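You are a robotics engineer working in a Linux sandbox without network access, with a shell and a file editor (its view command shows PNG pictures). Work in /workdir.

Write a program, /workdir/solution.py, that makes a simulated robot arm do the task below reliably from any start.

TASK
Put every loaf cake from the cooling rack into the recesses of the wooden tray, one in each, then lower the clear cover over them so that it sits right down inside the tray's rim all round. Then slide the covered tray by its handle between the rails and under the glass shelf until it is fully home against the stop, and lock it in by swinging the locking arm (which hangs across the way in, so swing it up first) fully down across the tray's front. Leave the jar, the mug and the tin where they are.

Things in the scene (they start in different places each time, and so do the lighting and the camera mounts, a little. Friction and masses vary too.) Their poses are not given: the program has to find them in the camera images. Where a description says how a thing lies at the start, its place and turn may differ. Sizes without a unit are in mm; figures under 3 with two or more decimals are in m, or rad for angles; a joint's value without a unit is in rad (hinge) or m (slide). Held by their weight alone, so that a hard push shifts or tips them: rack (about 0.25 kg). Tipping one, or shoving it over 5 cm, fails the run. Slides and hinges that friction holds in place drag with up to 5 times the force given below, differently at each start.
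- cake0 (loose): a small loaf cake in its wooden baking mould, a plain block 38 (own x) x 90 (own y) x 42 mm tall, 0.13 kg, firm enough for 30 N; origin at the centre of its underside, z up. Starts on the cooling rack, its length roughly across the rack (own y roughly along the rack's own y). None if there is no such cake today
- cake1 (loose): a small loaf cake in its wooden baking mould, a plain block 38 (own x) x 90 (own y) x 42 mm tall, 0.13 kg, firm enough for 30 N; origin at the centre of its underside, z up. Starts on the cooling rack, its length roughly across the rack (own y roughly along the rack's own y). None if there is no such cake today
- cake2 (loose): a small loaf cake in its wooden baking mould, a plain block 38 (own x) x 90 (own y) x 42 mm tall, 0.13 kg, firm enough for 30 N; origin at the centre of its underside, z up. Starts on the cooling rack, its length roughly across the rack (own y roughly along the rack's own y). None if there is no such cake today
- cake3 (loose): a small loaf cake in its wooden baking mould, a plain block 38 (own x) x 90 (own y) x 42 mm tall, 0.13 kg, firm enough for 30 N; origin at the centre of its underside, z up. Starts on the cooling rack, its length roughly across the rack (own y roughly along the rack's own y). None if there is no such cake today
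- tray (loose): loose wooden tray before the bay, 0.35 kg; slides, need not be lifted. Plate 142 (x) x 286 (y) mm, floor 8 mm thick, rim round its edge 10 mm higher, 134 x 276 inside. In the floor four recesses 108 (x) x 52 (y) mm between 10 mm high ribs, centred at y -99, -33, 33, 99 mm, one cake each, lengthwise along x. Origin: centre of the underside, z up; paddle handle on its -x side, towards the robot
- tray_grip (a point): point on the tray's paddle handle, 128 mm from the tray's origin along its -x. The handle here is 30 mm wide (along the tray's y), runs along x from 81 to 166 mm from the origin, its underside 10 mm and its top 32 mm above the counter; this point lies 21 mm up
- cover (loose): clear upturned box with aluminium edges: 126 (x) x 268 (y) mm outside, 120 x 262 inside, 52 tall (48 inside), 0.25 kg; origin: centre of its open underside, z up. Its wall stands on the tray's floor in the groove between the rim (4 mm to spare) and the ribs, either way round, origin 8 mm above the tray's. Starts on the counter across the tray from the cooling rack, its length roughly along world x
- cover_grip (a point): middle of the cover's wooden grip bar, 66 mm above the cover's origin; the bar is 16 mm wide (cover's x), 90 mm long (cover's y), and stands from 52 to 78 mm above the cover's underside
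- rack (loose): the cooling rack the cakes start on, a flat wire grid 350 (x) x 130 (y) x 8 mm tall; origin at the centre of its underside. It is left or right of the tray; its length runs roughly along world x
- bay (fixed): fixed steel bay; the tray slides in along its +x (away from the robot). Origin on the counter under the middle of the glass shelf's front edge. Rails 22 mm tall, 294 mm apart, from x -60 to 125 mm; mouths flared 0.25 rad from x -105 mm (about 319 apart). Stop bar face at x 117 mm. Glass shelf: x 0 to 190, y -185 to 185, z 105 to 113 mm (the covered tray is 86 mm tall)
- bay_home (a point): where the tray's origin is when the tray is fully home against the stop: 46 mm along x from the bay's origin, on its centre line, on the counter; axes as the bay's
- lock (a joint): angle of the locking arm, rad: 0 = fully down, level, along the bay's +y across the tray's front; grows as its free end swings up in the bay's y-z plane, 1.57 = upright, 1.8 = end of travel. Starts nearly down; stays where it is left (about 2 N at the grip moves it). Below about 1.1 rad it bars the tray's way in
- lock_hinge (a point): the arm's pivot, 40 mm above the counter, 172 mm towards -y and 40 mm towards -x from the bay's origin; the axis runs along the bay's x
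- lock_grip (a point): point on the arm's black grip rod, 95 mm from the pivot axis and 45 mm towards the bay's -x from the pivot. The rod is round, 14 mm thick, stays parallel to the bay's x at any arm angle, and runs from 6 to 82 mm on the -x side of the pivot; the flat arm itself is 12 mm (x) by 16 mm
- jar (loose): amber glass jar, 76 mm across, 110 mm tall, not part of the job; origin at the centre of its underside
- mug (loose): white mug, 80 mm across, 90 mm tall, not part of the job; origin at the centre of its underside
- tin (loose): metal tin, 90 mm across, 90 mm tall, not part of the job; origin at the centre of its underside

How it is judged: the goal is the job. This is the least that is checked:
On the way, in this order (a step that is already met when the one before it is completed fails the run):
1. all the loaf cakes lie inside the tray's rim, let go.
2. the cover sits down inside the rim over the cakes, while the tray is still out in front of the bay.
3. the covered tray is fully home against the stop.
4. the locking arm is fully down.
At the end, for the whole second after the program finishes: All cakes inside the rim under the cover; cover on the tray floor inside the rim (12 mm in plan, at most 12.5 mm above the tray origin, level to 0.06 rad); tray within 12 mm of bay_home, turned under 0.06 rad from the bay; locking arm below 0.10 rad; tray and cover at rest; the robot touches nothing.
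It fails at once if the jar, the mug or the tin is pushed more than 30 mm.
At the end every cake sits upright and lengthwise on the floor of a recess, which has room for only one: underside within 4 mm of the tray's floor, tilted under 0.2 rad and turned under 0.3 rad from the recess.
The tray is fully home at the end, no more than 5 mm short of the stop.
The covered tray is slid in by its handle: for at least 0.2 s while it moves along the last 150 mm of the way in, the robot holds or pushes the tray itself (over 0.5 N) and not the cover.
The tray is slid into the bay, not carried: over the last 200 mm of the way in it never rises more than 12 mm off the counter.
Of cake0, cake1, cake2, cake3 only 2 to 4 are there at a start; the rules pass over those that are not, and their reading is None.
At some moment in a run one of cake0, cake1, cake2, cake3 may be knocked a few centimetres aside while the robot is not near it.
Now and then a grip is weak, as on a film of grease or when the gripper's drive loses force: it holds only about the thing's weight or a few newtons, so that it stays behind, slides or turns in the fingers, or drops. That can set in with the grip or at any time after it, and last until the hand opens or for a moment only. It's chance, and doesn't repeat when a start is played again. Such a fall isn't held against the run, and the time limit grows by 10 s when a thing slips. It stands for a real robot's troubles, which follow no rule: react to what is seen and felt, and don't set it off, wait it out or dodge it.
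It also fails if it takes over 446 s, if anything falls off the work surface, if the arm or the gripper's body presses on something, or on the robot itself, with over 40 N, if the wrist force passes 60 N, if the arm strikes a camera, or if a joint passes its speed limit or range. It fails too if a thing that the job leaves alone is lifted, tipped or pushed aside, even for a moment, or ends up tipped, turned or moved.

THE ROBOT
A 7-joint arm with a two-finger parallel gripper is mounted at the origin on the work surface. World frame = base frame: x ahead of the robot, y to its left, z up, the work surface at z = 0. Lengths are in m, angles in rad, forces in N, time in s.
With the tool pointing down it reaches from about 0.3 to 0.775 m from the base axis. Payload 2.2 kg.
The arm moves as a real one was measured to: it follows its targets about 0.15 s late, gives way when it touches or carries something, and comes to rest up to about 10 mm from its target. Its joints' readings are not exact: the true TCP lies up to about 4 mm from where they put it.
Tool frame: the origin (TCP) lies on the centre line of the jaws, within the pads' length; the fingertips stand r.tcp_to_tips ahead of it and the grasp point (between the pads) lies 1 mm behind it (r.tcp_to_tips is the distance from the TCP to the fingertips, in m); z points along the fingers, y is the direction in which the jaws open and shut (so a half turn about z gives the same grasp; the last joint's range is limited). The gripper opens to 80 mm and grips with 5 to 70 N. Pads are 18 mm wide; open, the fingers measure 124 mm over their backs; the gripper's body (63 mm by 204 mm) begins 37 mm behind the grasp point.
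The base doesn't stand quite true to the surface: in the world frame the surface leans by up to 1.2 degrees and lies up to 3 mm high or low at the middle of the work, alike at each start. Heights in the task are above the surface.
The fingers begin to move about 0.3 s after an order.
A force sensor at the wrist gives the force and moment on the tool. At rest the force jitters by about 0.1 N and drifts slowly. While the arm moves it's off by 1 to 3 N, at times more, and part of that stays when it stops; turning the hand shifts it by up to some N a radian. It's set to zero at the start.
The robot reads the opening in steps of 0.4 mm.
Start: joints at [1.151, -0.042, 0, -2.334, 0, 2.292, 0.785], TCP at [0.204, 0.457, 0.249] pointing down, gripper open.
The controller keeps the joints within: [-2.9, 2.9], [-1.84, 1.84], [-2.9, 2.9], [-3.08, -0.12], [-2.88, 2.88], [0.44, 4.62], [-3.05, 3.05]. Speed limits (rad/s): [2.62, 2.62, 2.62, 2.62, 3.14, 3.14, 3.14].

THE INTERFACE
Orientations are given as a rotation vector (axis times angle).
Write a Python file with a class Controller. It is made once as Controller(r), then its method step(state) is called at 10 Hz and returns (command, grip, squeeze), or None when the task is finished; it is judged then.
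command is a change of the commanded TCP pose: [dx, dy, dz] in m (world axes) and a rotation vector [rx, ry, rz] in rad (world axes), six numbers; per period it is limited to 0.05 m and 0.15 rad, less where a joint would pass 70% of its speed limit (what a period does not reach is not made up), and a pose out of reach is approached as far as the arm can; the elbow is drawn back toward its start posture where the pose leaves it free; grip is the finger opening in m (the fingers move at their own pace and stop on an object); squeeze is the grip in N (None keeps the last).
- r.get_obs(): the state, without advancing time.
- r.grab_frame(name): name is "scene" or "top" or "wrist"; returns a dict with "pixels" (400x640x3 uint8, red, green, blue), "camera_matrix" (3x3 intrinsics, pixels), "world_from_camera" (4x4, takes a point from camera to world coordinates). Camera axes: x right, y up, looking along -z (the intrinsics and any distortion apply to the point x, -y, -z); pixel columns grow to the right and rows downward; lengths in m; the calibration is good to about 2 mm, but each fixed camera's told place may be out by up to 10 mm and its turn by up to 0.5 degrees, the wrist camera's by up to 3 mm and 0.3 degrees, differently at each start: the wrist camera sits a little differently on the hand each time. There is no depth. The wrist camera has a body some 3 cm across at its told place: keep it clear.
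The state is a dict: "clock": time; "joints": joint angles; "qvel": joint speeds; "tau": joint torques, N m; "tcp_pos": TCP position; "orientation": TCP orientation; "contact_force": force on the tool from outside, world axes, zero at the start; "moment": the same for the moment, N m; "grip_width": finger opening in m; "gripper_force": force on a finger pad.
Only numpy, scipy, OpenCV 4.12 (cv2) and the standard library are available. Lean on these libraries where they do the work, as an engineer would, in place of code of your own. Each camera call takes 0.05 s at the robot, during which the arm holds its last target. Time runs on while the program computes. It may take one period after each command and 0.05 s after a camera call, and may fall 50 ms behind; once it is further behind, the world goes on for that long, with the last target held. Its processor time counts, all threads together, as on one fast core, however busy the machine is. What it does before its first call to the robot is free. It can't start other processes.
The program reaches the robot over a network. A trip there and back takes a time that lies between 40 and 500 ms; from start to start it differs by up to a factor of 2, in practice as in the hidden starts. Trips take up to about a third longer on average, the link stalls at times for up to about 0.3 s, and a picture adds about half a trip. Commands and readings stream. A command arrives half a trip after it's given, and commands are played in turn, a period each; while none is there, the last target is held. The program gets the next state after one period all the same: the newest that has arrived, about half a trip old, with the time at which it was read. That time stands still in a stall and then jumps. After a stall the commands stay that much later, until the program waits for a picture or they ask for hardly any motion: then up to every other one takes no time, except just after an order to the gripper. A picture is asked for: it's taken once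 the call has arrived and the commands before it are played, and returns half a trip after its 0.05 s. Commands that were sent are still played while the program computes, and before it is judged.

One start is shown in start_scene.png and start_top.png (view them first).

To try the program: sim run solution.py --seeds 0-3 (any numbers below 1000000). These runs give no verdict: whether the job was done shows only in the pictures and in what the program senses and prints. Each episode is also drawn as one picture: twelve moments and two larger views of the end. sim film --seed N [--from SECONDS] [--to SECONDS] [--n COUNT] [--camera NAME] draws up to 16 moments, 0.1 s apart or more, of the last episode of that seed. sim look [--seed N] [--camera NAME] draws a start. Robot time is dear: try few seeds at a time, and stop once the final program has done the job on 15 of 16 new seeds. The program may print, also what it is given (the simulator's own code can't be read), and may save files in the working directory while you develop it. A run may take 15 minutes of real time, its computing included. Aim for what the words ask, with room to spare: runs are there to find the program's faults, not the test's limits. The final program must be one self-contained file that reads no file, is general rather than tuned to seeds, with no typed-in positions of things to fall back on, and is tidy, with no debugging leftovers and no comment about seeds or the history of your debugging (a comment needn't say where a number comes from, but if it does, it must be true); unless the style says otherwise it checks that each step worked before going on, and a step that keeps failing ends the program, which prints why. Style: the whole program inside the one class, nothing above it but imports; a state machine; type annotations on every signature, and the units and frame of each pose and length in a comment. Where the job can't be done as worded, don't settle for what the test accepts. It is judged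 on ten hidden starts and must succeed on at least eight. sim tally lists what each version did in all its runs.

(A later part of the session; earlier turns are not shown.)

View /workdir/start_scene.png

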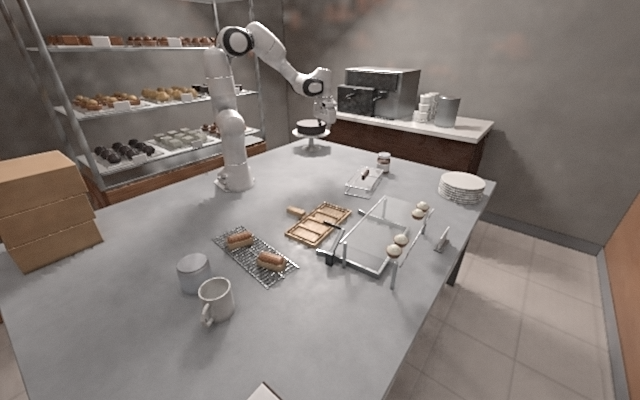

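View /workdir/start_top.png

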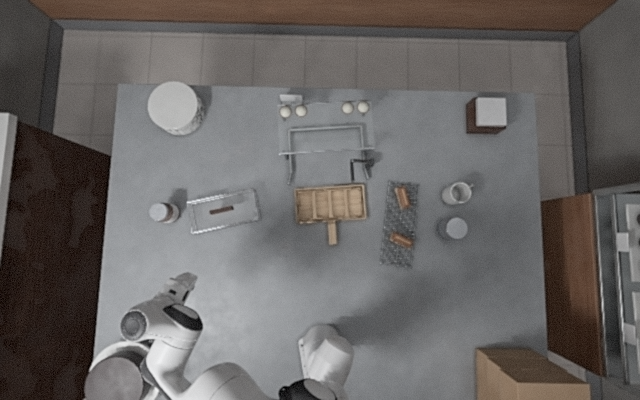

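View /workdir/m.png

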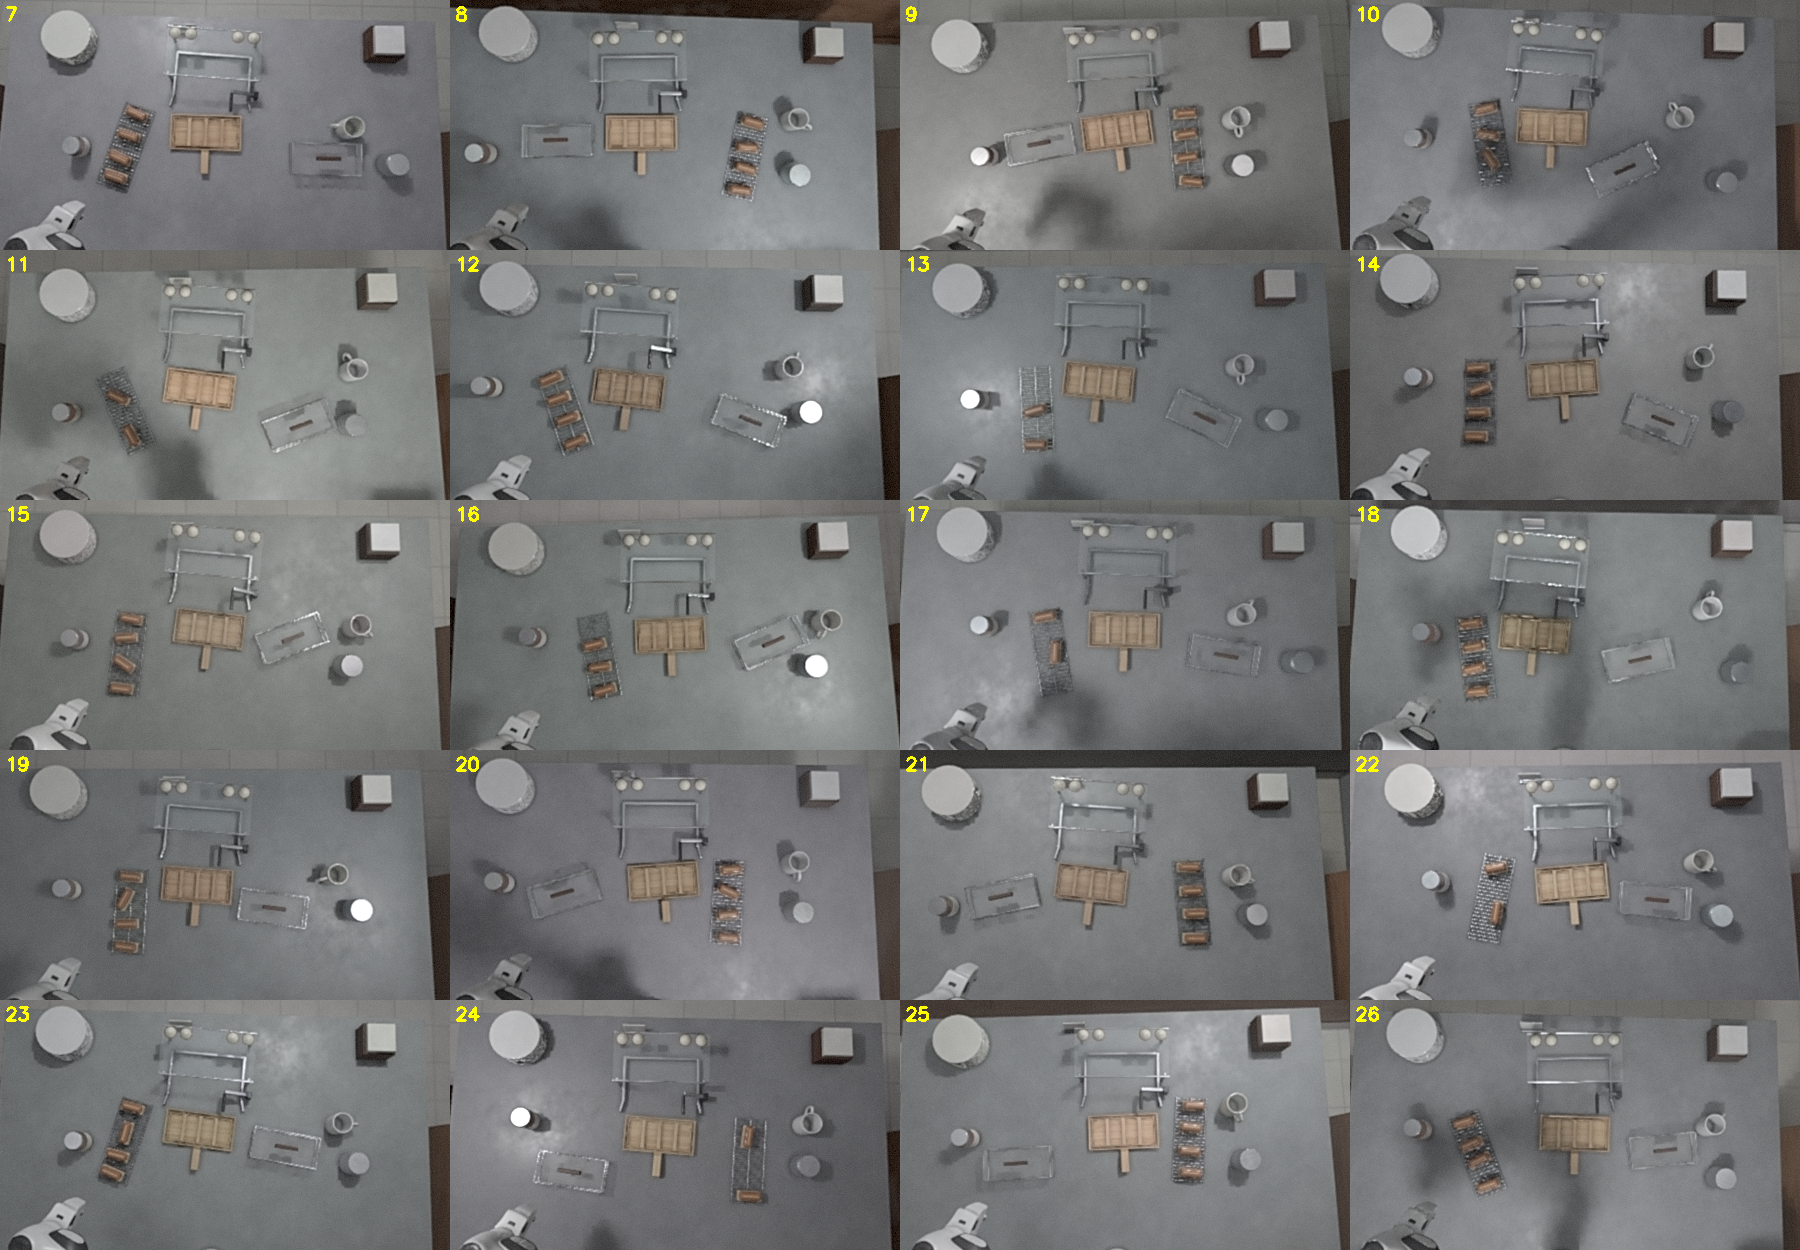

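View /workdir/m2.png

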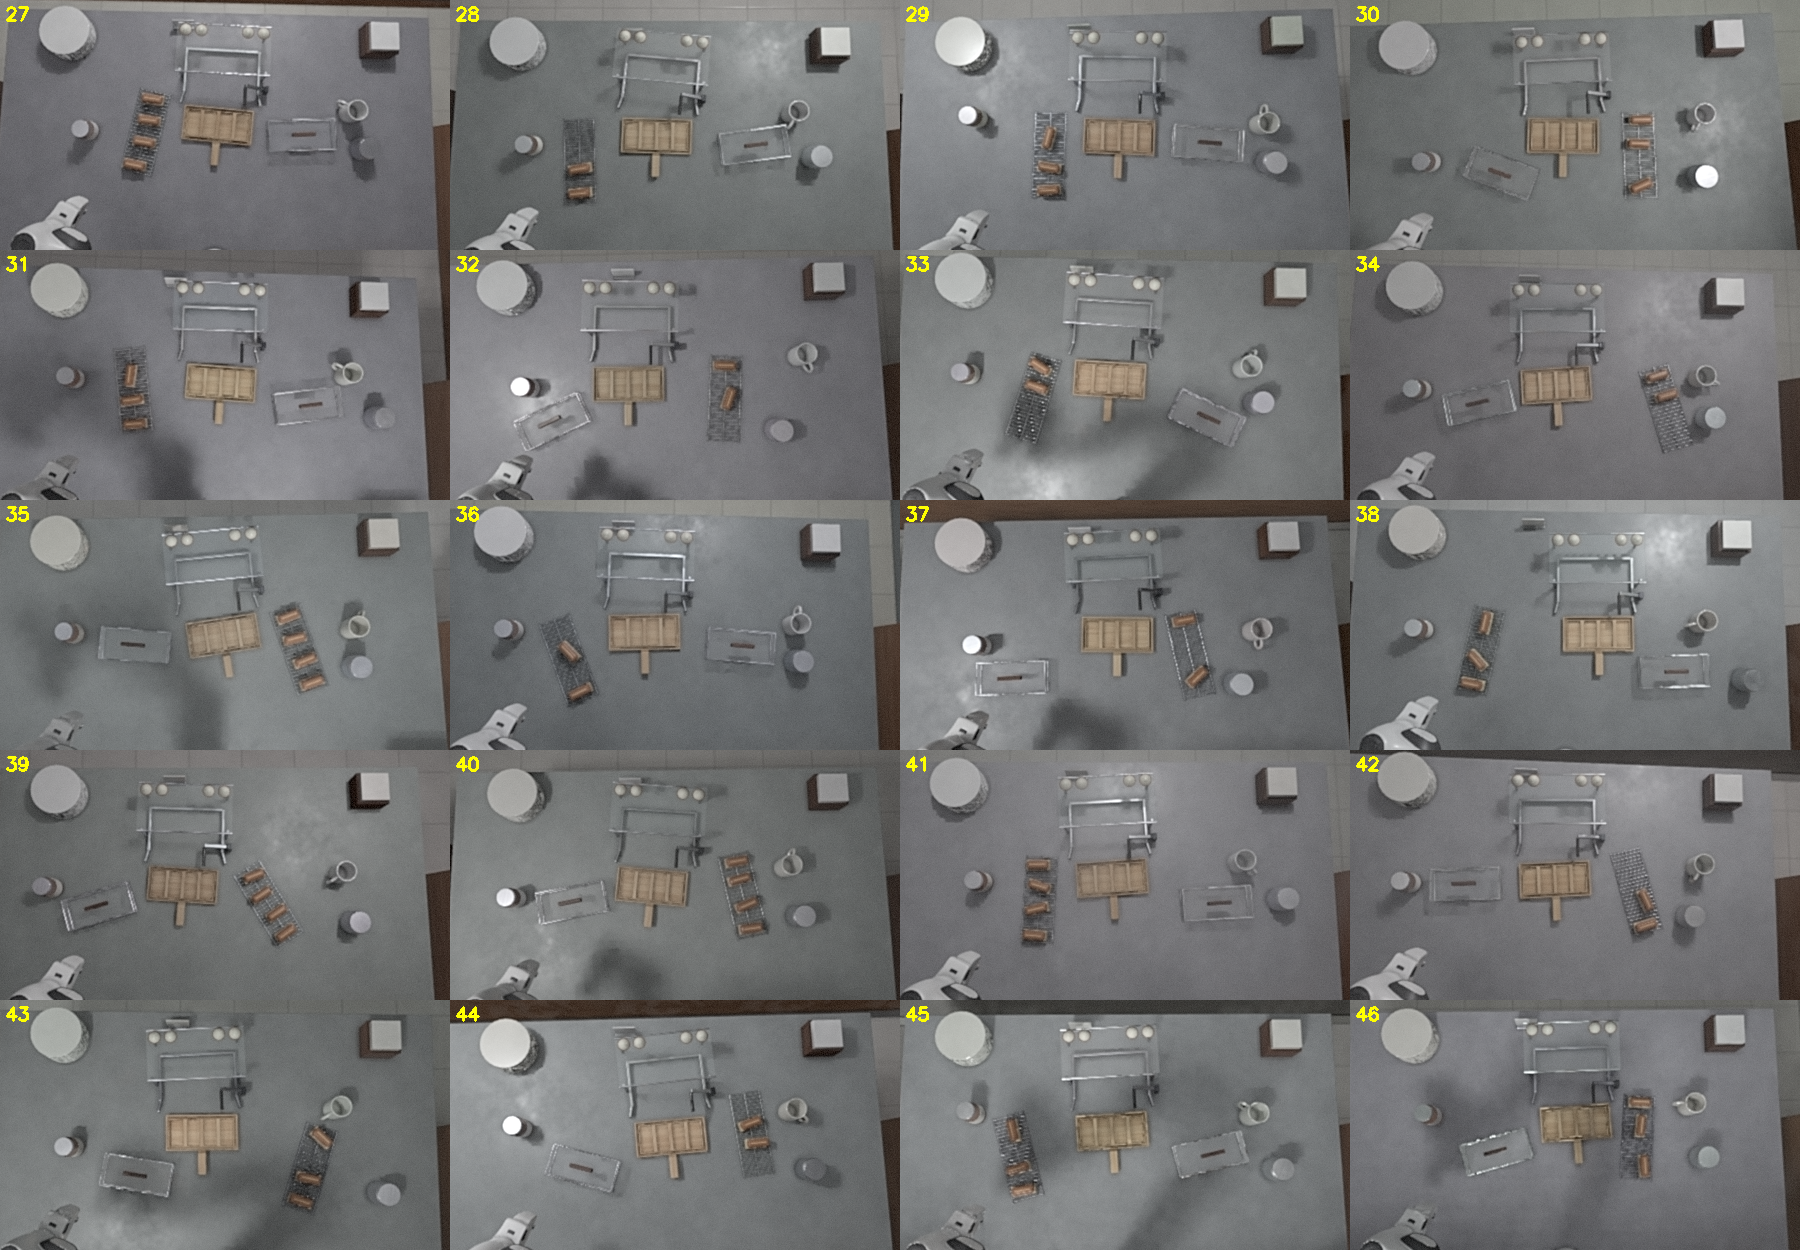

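```bash
cd /workdir; cat > t1.py <<'E'
import pickle,cv2,numpy as np
L,F=pickle.load(open('data/p1.pkl','rb'))
def uv(im):
    l=np.log(cv2.GaussianBlur(im.astype(np.float32),(0,0),0.7)+8)
    u=l[...,0]-l[...,1]; v=l[...,1]-l[...,2]
    return u,v
rows=[]
for im in [F[i]['pixels'] for i in (4,7,9)]+[cv2.resize(cv2.imread(f'tops/{k}.png')[110:310,160:480,::-1],None,fx=2,fy=2,interpolation=cv2.INTER_NEAREST) for k in (32,46)]:
    u,v=uv(im); print(np.median(u),np.median(v))
    rows.append(np.hstack([im[...,::-1]]+[cv2.applyColorMap(np.clip((a+0.1)/0.7*255,0,255).astype(np.uint8),cv2.COLORMAP_TURBO) for a in (u,v)]))
cv2.imwrite('m.png',np.vstack(rows))
u,v=uv(F[9]['pixels'])
for p in [(265,230),(280,225),(180,220),(540,170),(300,220),(330,380)]: print(p,u[p[1],p[0]],v[p[1],p[0]],F[9]['pixels'][p[1],p[0]])
E
python3 t1.py
```

View /workdir/m.png

```text
0.01247859 0.0046920776
0.016219974 0.007709503
0.016036987 0.00710392
0.0012989044 -0.025104523
-0.0055963993 -0.02966261
(265, 230) 0.33358145 0.29962397 [135  94  67]
(280, 225) 0.18647718 0.31729507 [217 179 128]
(180, 220) 0.11461687 0.2661028 [164 146 110]
(540, 170) 0.13693428 0.24289465 [106  91  70]
(300, 220) 0.26516008 0.19554234 [170 128 104]
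(330, 380) 0.028440475 0.020864487 [138 134 131]
```

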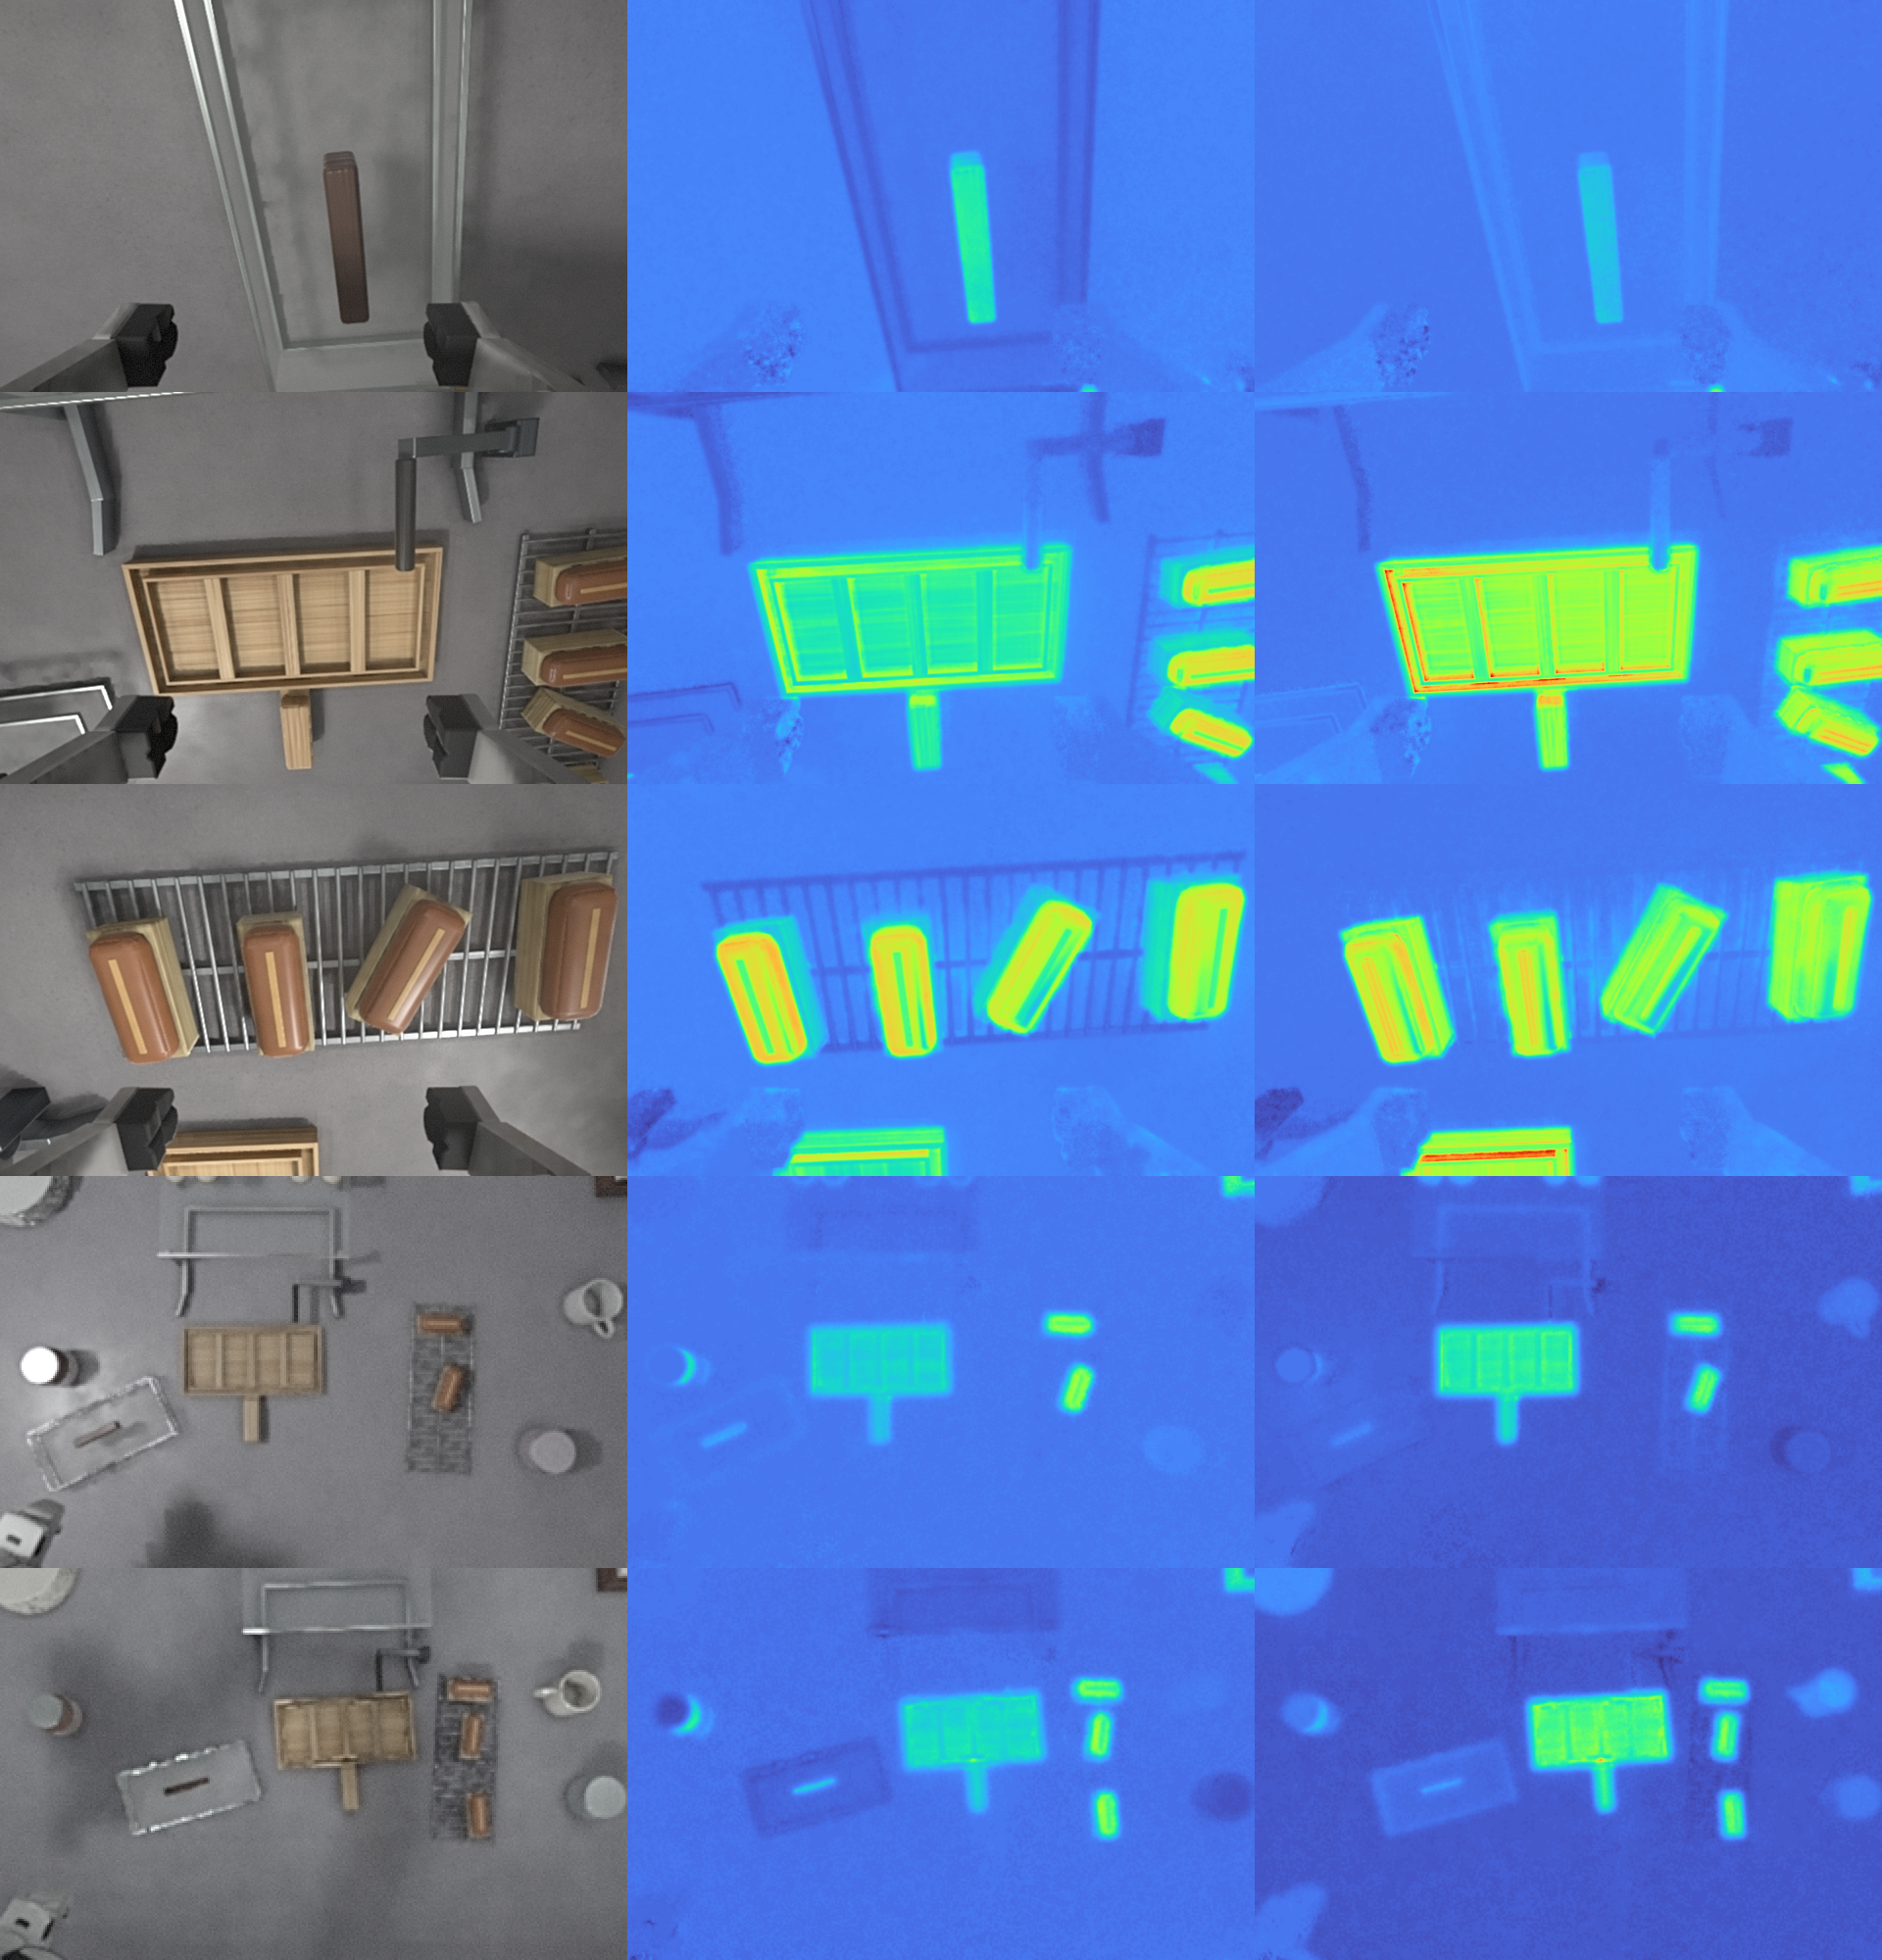

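```bash
cd /workdir; cat > proto.py <<'E'
import pickle,cv2,numpy as np,itertools,time
from scipy.spatial.transform import Rotation as R
from scipy.optimize import least_squares
np.set_printoptions(precision=4,suppress=True,linewidth=200)
def pose(p=(0,0,0),r=(0,0,0)):
    T=np.eye(4);T[:3,:3]=cv2.Rodrigues(np.array(r,float))[0];T[:3,3]=p;return T
def P6(x): return pose(x[:3],x[3:6])
def ap(T,X): return X@T[:3,:3].T+T[:3,3]
def box(x,y,z): return np.array(list(itertools.product(x,y,z)),float)/1000
def proj(K,C,X):
    q=(X-C[:3,3])@C[:3,:3]; d=np.maximum(-q[:,2],0.01)
    return np.c_[K[0,2]+K[0,0]*q[:,0]/d,K[1,2]-K[1,1]*q[:,1]/d]
def cues(f):
    im=f['pixels'].astype(np.float32); im=im*(im.mean()/np.median(im.reshape(-1,3),0)*np.median(im)/im.mean()).astype(np.float32)
    r,g,b=cv2.split(im); l=0.3*r+0.59*g+0.11*b
    return dict(luma=l,warm=r-b,red=2.5*((r-g)-0.75*(g-b)),bright=l,dark=-l,any=l)
def fit(outl,maps,sig,reaches=(14,7,4,2.5,2.5),x0=None,draw=None):
    x=np.zeros(len(sig)) if x0 is None else x0.copy()
    for reach in reaches:
        px=outl(x); I=[];J=[];Tt=[];N=[];M=[];base=0;ID=[]
        for k,(p,(c,name)) in enumerate(zip(px,maps)):
            h=cv2.convexHull(p.astype(np.float32),returnPoints=False).ravel(); h2=np.roll(h,-1)
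            e=p[h2]-p[h]; ln=np.linalg.norm(e,axis=1); cum=np.r_[0,np.cumsum(ln)]
            s=np.arange(1,cum[-1],3.0); a=np.searchsorted(cum,s)-1; t=(s-cum[a])/ln[a]
            tg=e[a]/ln[a,None]; n=np.c_[tg[:,1],-tg[:,0]]; q=p[h[a]]+t[:,None]*e[a]
            off=np.arange(-reach-1,reach+1.01,0.5)
            g=(q[:,None,None]+off[None,:,None,None]*n[:,None,None]+np.array([-1,0,1.])[None,None,:,None]*tg[:,None,None]).astype(np.float32).reshape(len(q),-1,2)
            def slope(im):
                v=cv2.remap(im,g,None,cv2.INTER_LINEAR,borderValue=np.nan).reshape(len(q),-1,3).mean(2); return (v[:,:-2]-v[:,2:])
            f=slope(c[name]); l=np.abs(slope(c['luma']))
            sc={'any':l,'bright':f,'dark':f}.get(name)
            if sc is None: sc=np.sqrt(np.maximum(f,0)*(l+4))
            ok=np.isfinite(sc).all(1); sc=np.nan_to_num(sc)
            o=off[1:-1]; b=np.argmax(sc*np.exp(-0.5*(o/reach)**2),1); bb=np.clip(b,1,len(o)-2); r=np.arange(len(q))
            y0,y1,y2=sc[r,bb-1],sc[r,bb],sc[r,bb+1]
            d=o[bb]+np.clip(0.25*(y0-y2)/np.minimum(y0-2*y1+y2,-1e-6),-.5,.5)
            ok&=(b==bb)&(y1>3.5)
            I+=[base+h[a][ok]];J+=[base+h2[a][ok]];Tt+=[t[ok]];N+=[n[ok]];M+=[(q+d[:,None]*n)[ok]];base+=len(p);ID+=[np.full(ok.sum(),k)]
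        I,J,Tt,N,M,ID=map(np.concatenate,(I,J,Tt,N,M,ID))
        def miss(x):
            p=np.vstack(outl(x)); return np.sum((p[I]+Tt[:,None]*(p[J]-p[I])-M)*N,1)
        sc=max(reach/4,0.5)
        def res(z):
            m=miss(z*sig)/sc; return np.r_[np.sign(m)*np.sqrt(np.log1p(m*m))*0.7,z]
        x=least_squares(res,x/sig,max_nfev=8).x*sig
    m=miss(x)
    return x,m,M,ID
def show(fr,px,M,name,z=2):
    im=cv2.resize(fr['pixels'][...,::-1],None,fx=z,fy=z,interpolation=cv2.INTER_CUBIC)
    for p in px: cv2.polylines(im,[np.int32((cv2.convexHull(p.astype(np.float32))*z+(z-1)/2)*16)],True,(0,255,0),1,cv2.LINE_AA,4)
    for m in M: cv2.circle(im,tuple(np.int32(np.round(m*z+(z-1)/2))),1,(0,0,255),-1)
    return im
E
cat > t2.py <<'E'
from proto import *
L,F=pickle.load(open('data/p1.pkl','rb'))
T0=pose((0.545,-0.02,0),(0,0,0.04))
plate=box((-71,71),(-143,143),(0,18))
ids=[5,6,7,10,11,12]
C={i:cues(F[i]) for i in range(len(F))}
for i in ids:
    f=F[i]
    o=lambda x:[proj(f['camera_matrix'],f['world_from_camera'],ap(T0@P6(x),plate))]
    t=time.time();x,m,M,ID=fit(o,[(C[i],'warm')],np.array([.03,.03,.01,.03,.03,.1]),(30,14,7,4,2.5,2.5))
    T=T0@P6(x);print(i,T[:3,3]*1000,R.from_matrix(T[:3,:3]).as_rotvec(),len(m),np.median(abs(m)),time.time()-t)
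T0=T
o=lambda x:[proj(F[i]['camera_matrix'],F[i]['world_from_camera']@P6(x[6:]),ap(T0@P6(x),plate)) for i in ids]
x,m,M,ID=fit(o,[(C[i],'warm') for i in ids],np.array([.03,.03,.01,.03,.03,.1,.002,.002,.002,.003,.003,.003]))
T=T0@P6(x);print(T[:3,3]*1000,R.from_matrix(T[:3,:3]).as_rotvec(),x[6:]*1000,[np.median(abs(m[ID==k])).round(2) for k in range(6)])
I=[show(F[i],[o(x)[k]],M[ID==k],'',1.5) for k,i in enumerate(ids)]
cv2.imwrite('m.png',np.vstack([np.hstack(I[i:i+2]) for i in (0,2,4)]))
cor=P6(x[6:]);T0=T
for i in ids:
    f=F[i]
    o=lambda x:[proj(f['camera_matrix'],f['world_from_camera']@cor,ap(T0@P6(x),plate))]
    x,m,M,ID=fit(o,[(C[i],'warm')],np.array([.03,.03,.01,.03,.03,.1]))
    print(i,x*1000,len(m),np.median(abs(m)))
pickle.dump((T0,cor),open('data/cal1.pkl','wb'))
E
python3 t2.py
```

View /workdir/m.png

```text
5 [559.8349  -3.8464   1.9565] [ 0.0228 -0.0104  0.0351] 204 0.06853529196953756 0.0289766788482666
6 [560.2305  -4.6077   1.765 ] [ 0.0206 -0.0097  0.0352] 448 0.07297371784835874 0.035704612731933594
7 [556.2239  -5.2561   0.5761] [ 0.0215 -0.0746  0.0344] 287 0.269682666595815 0.03587698936462402
10 [559.0698  -8.1581   2.0879] [ 0.017  -0.0091  0.0354] 240 0.08882634887641974 0.027566909790039062
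11 [563.3074  -9.1144   1.7741] [ 0.0159 -0.0063  0.0359] 336 0.152294841876778 0.028949737548828125
12 [562.559   -9.863    2.2987] [ 0.0117 -0.0114  0.0345] 212 0.07145860339562905 0.029269933700561523
[561.6532  -6.9637   1.4286] [ 0.0182 -0.0119  0.028 ] [ 2.3557  1.0238  0.0703  2.0503  0.5258 -7.8082] [np.float64(0.23), np.float64(0.15), np.float64(0.22), np.float64(0.15), np.float64(0.22), np.float64(0.22)]
5 [-0.0831  0.0385  0.2246  4.5648 -1.715  -0.85  ] 204 0.062102197306394595
6 [ 0.0349 -0.1067 -0.0758 -0.0403 -0.0087 -0.2284] 449 0.07997369635137189
7 [ -3.6511  -0.1889  -1.5477   0.2276 -64.124   -0.3762] 287 0.2448553864576308
10 [-0.0628  0.4372  0.2116  0.9456 -0.0001 -0.058 ] 240 0.08910902844289156
11 [-0.0045  0.1697 -0.1688  0.0857  7.4671  0.3468] 336 0.15002317921897212
12 [ 0.0006 -0.0786  0.4133 -1.4763  0.7169 -0.2098] 212 0.0694746959633866
```

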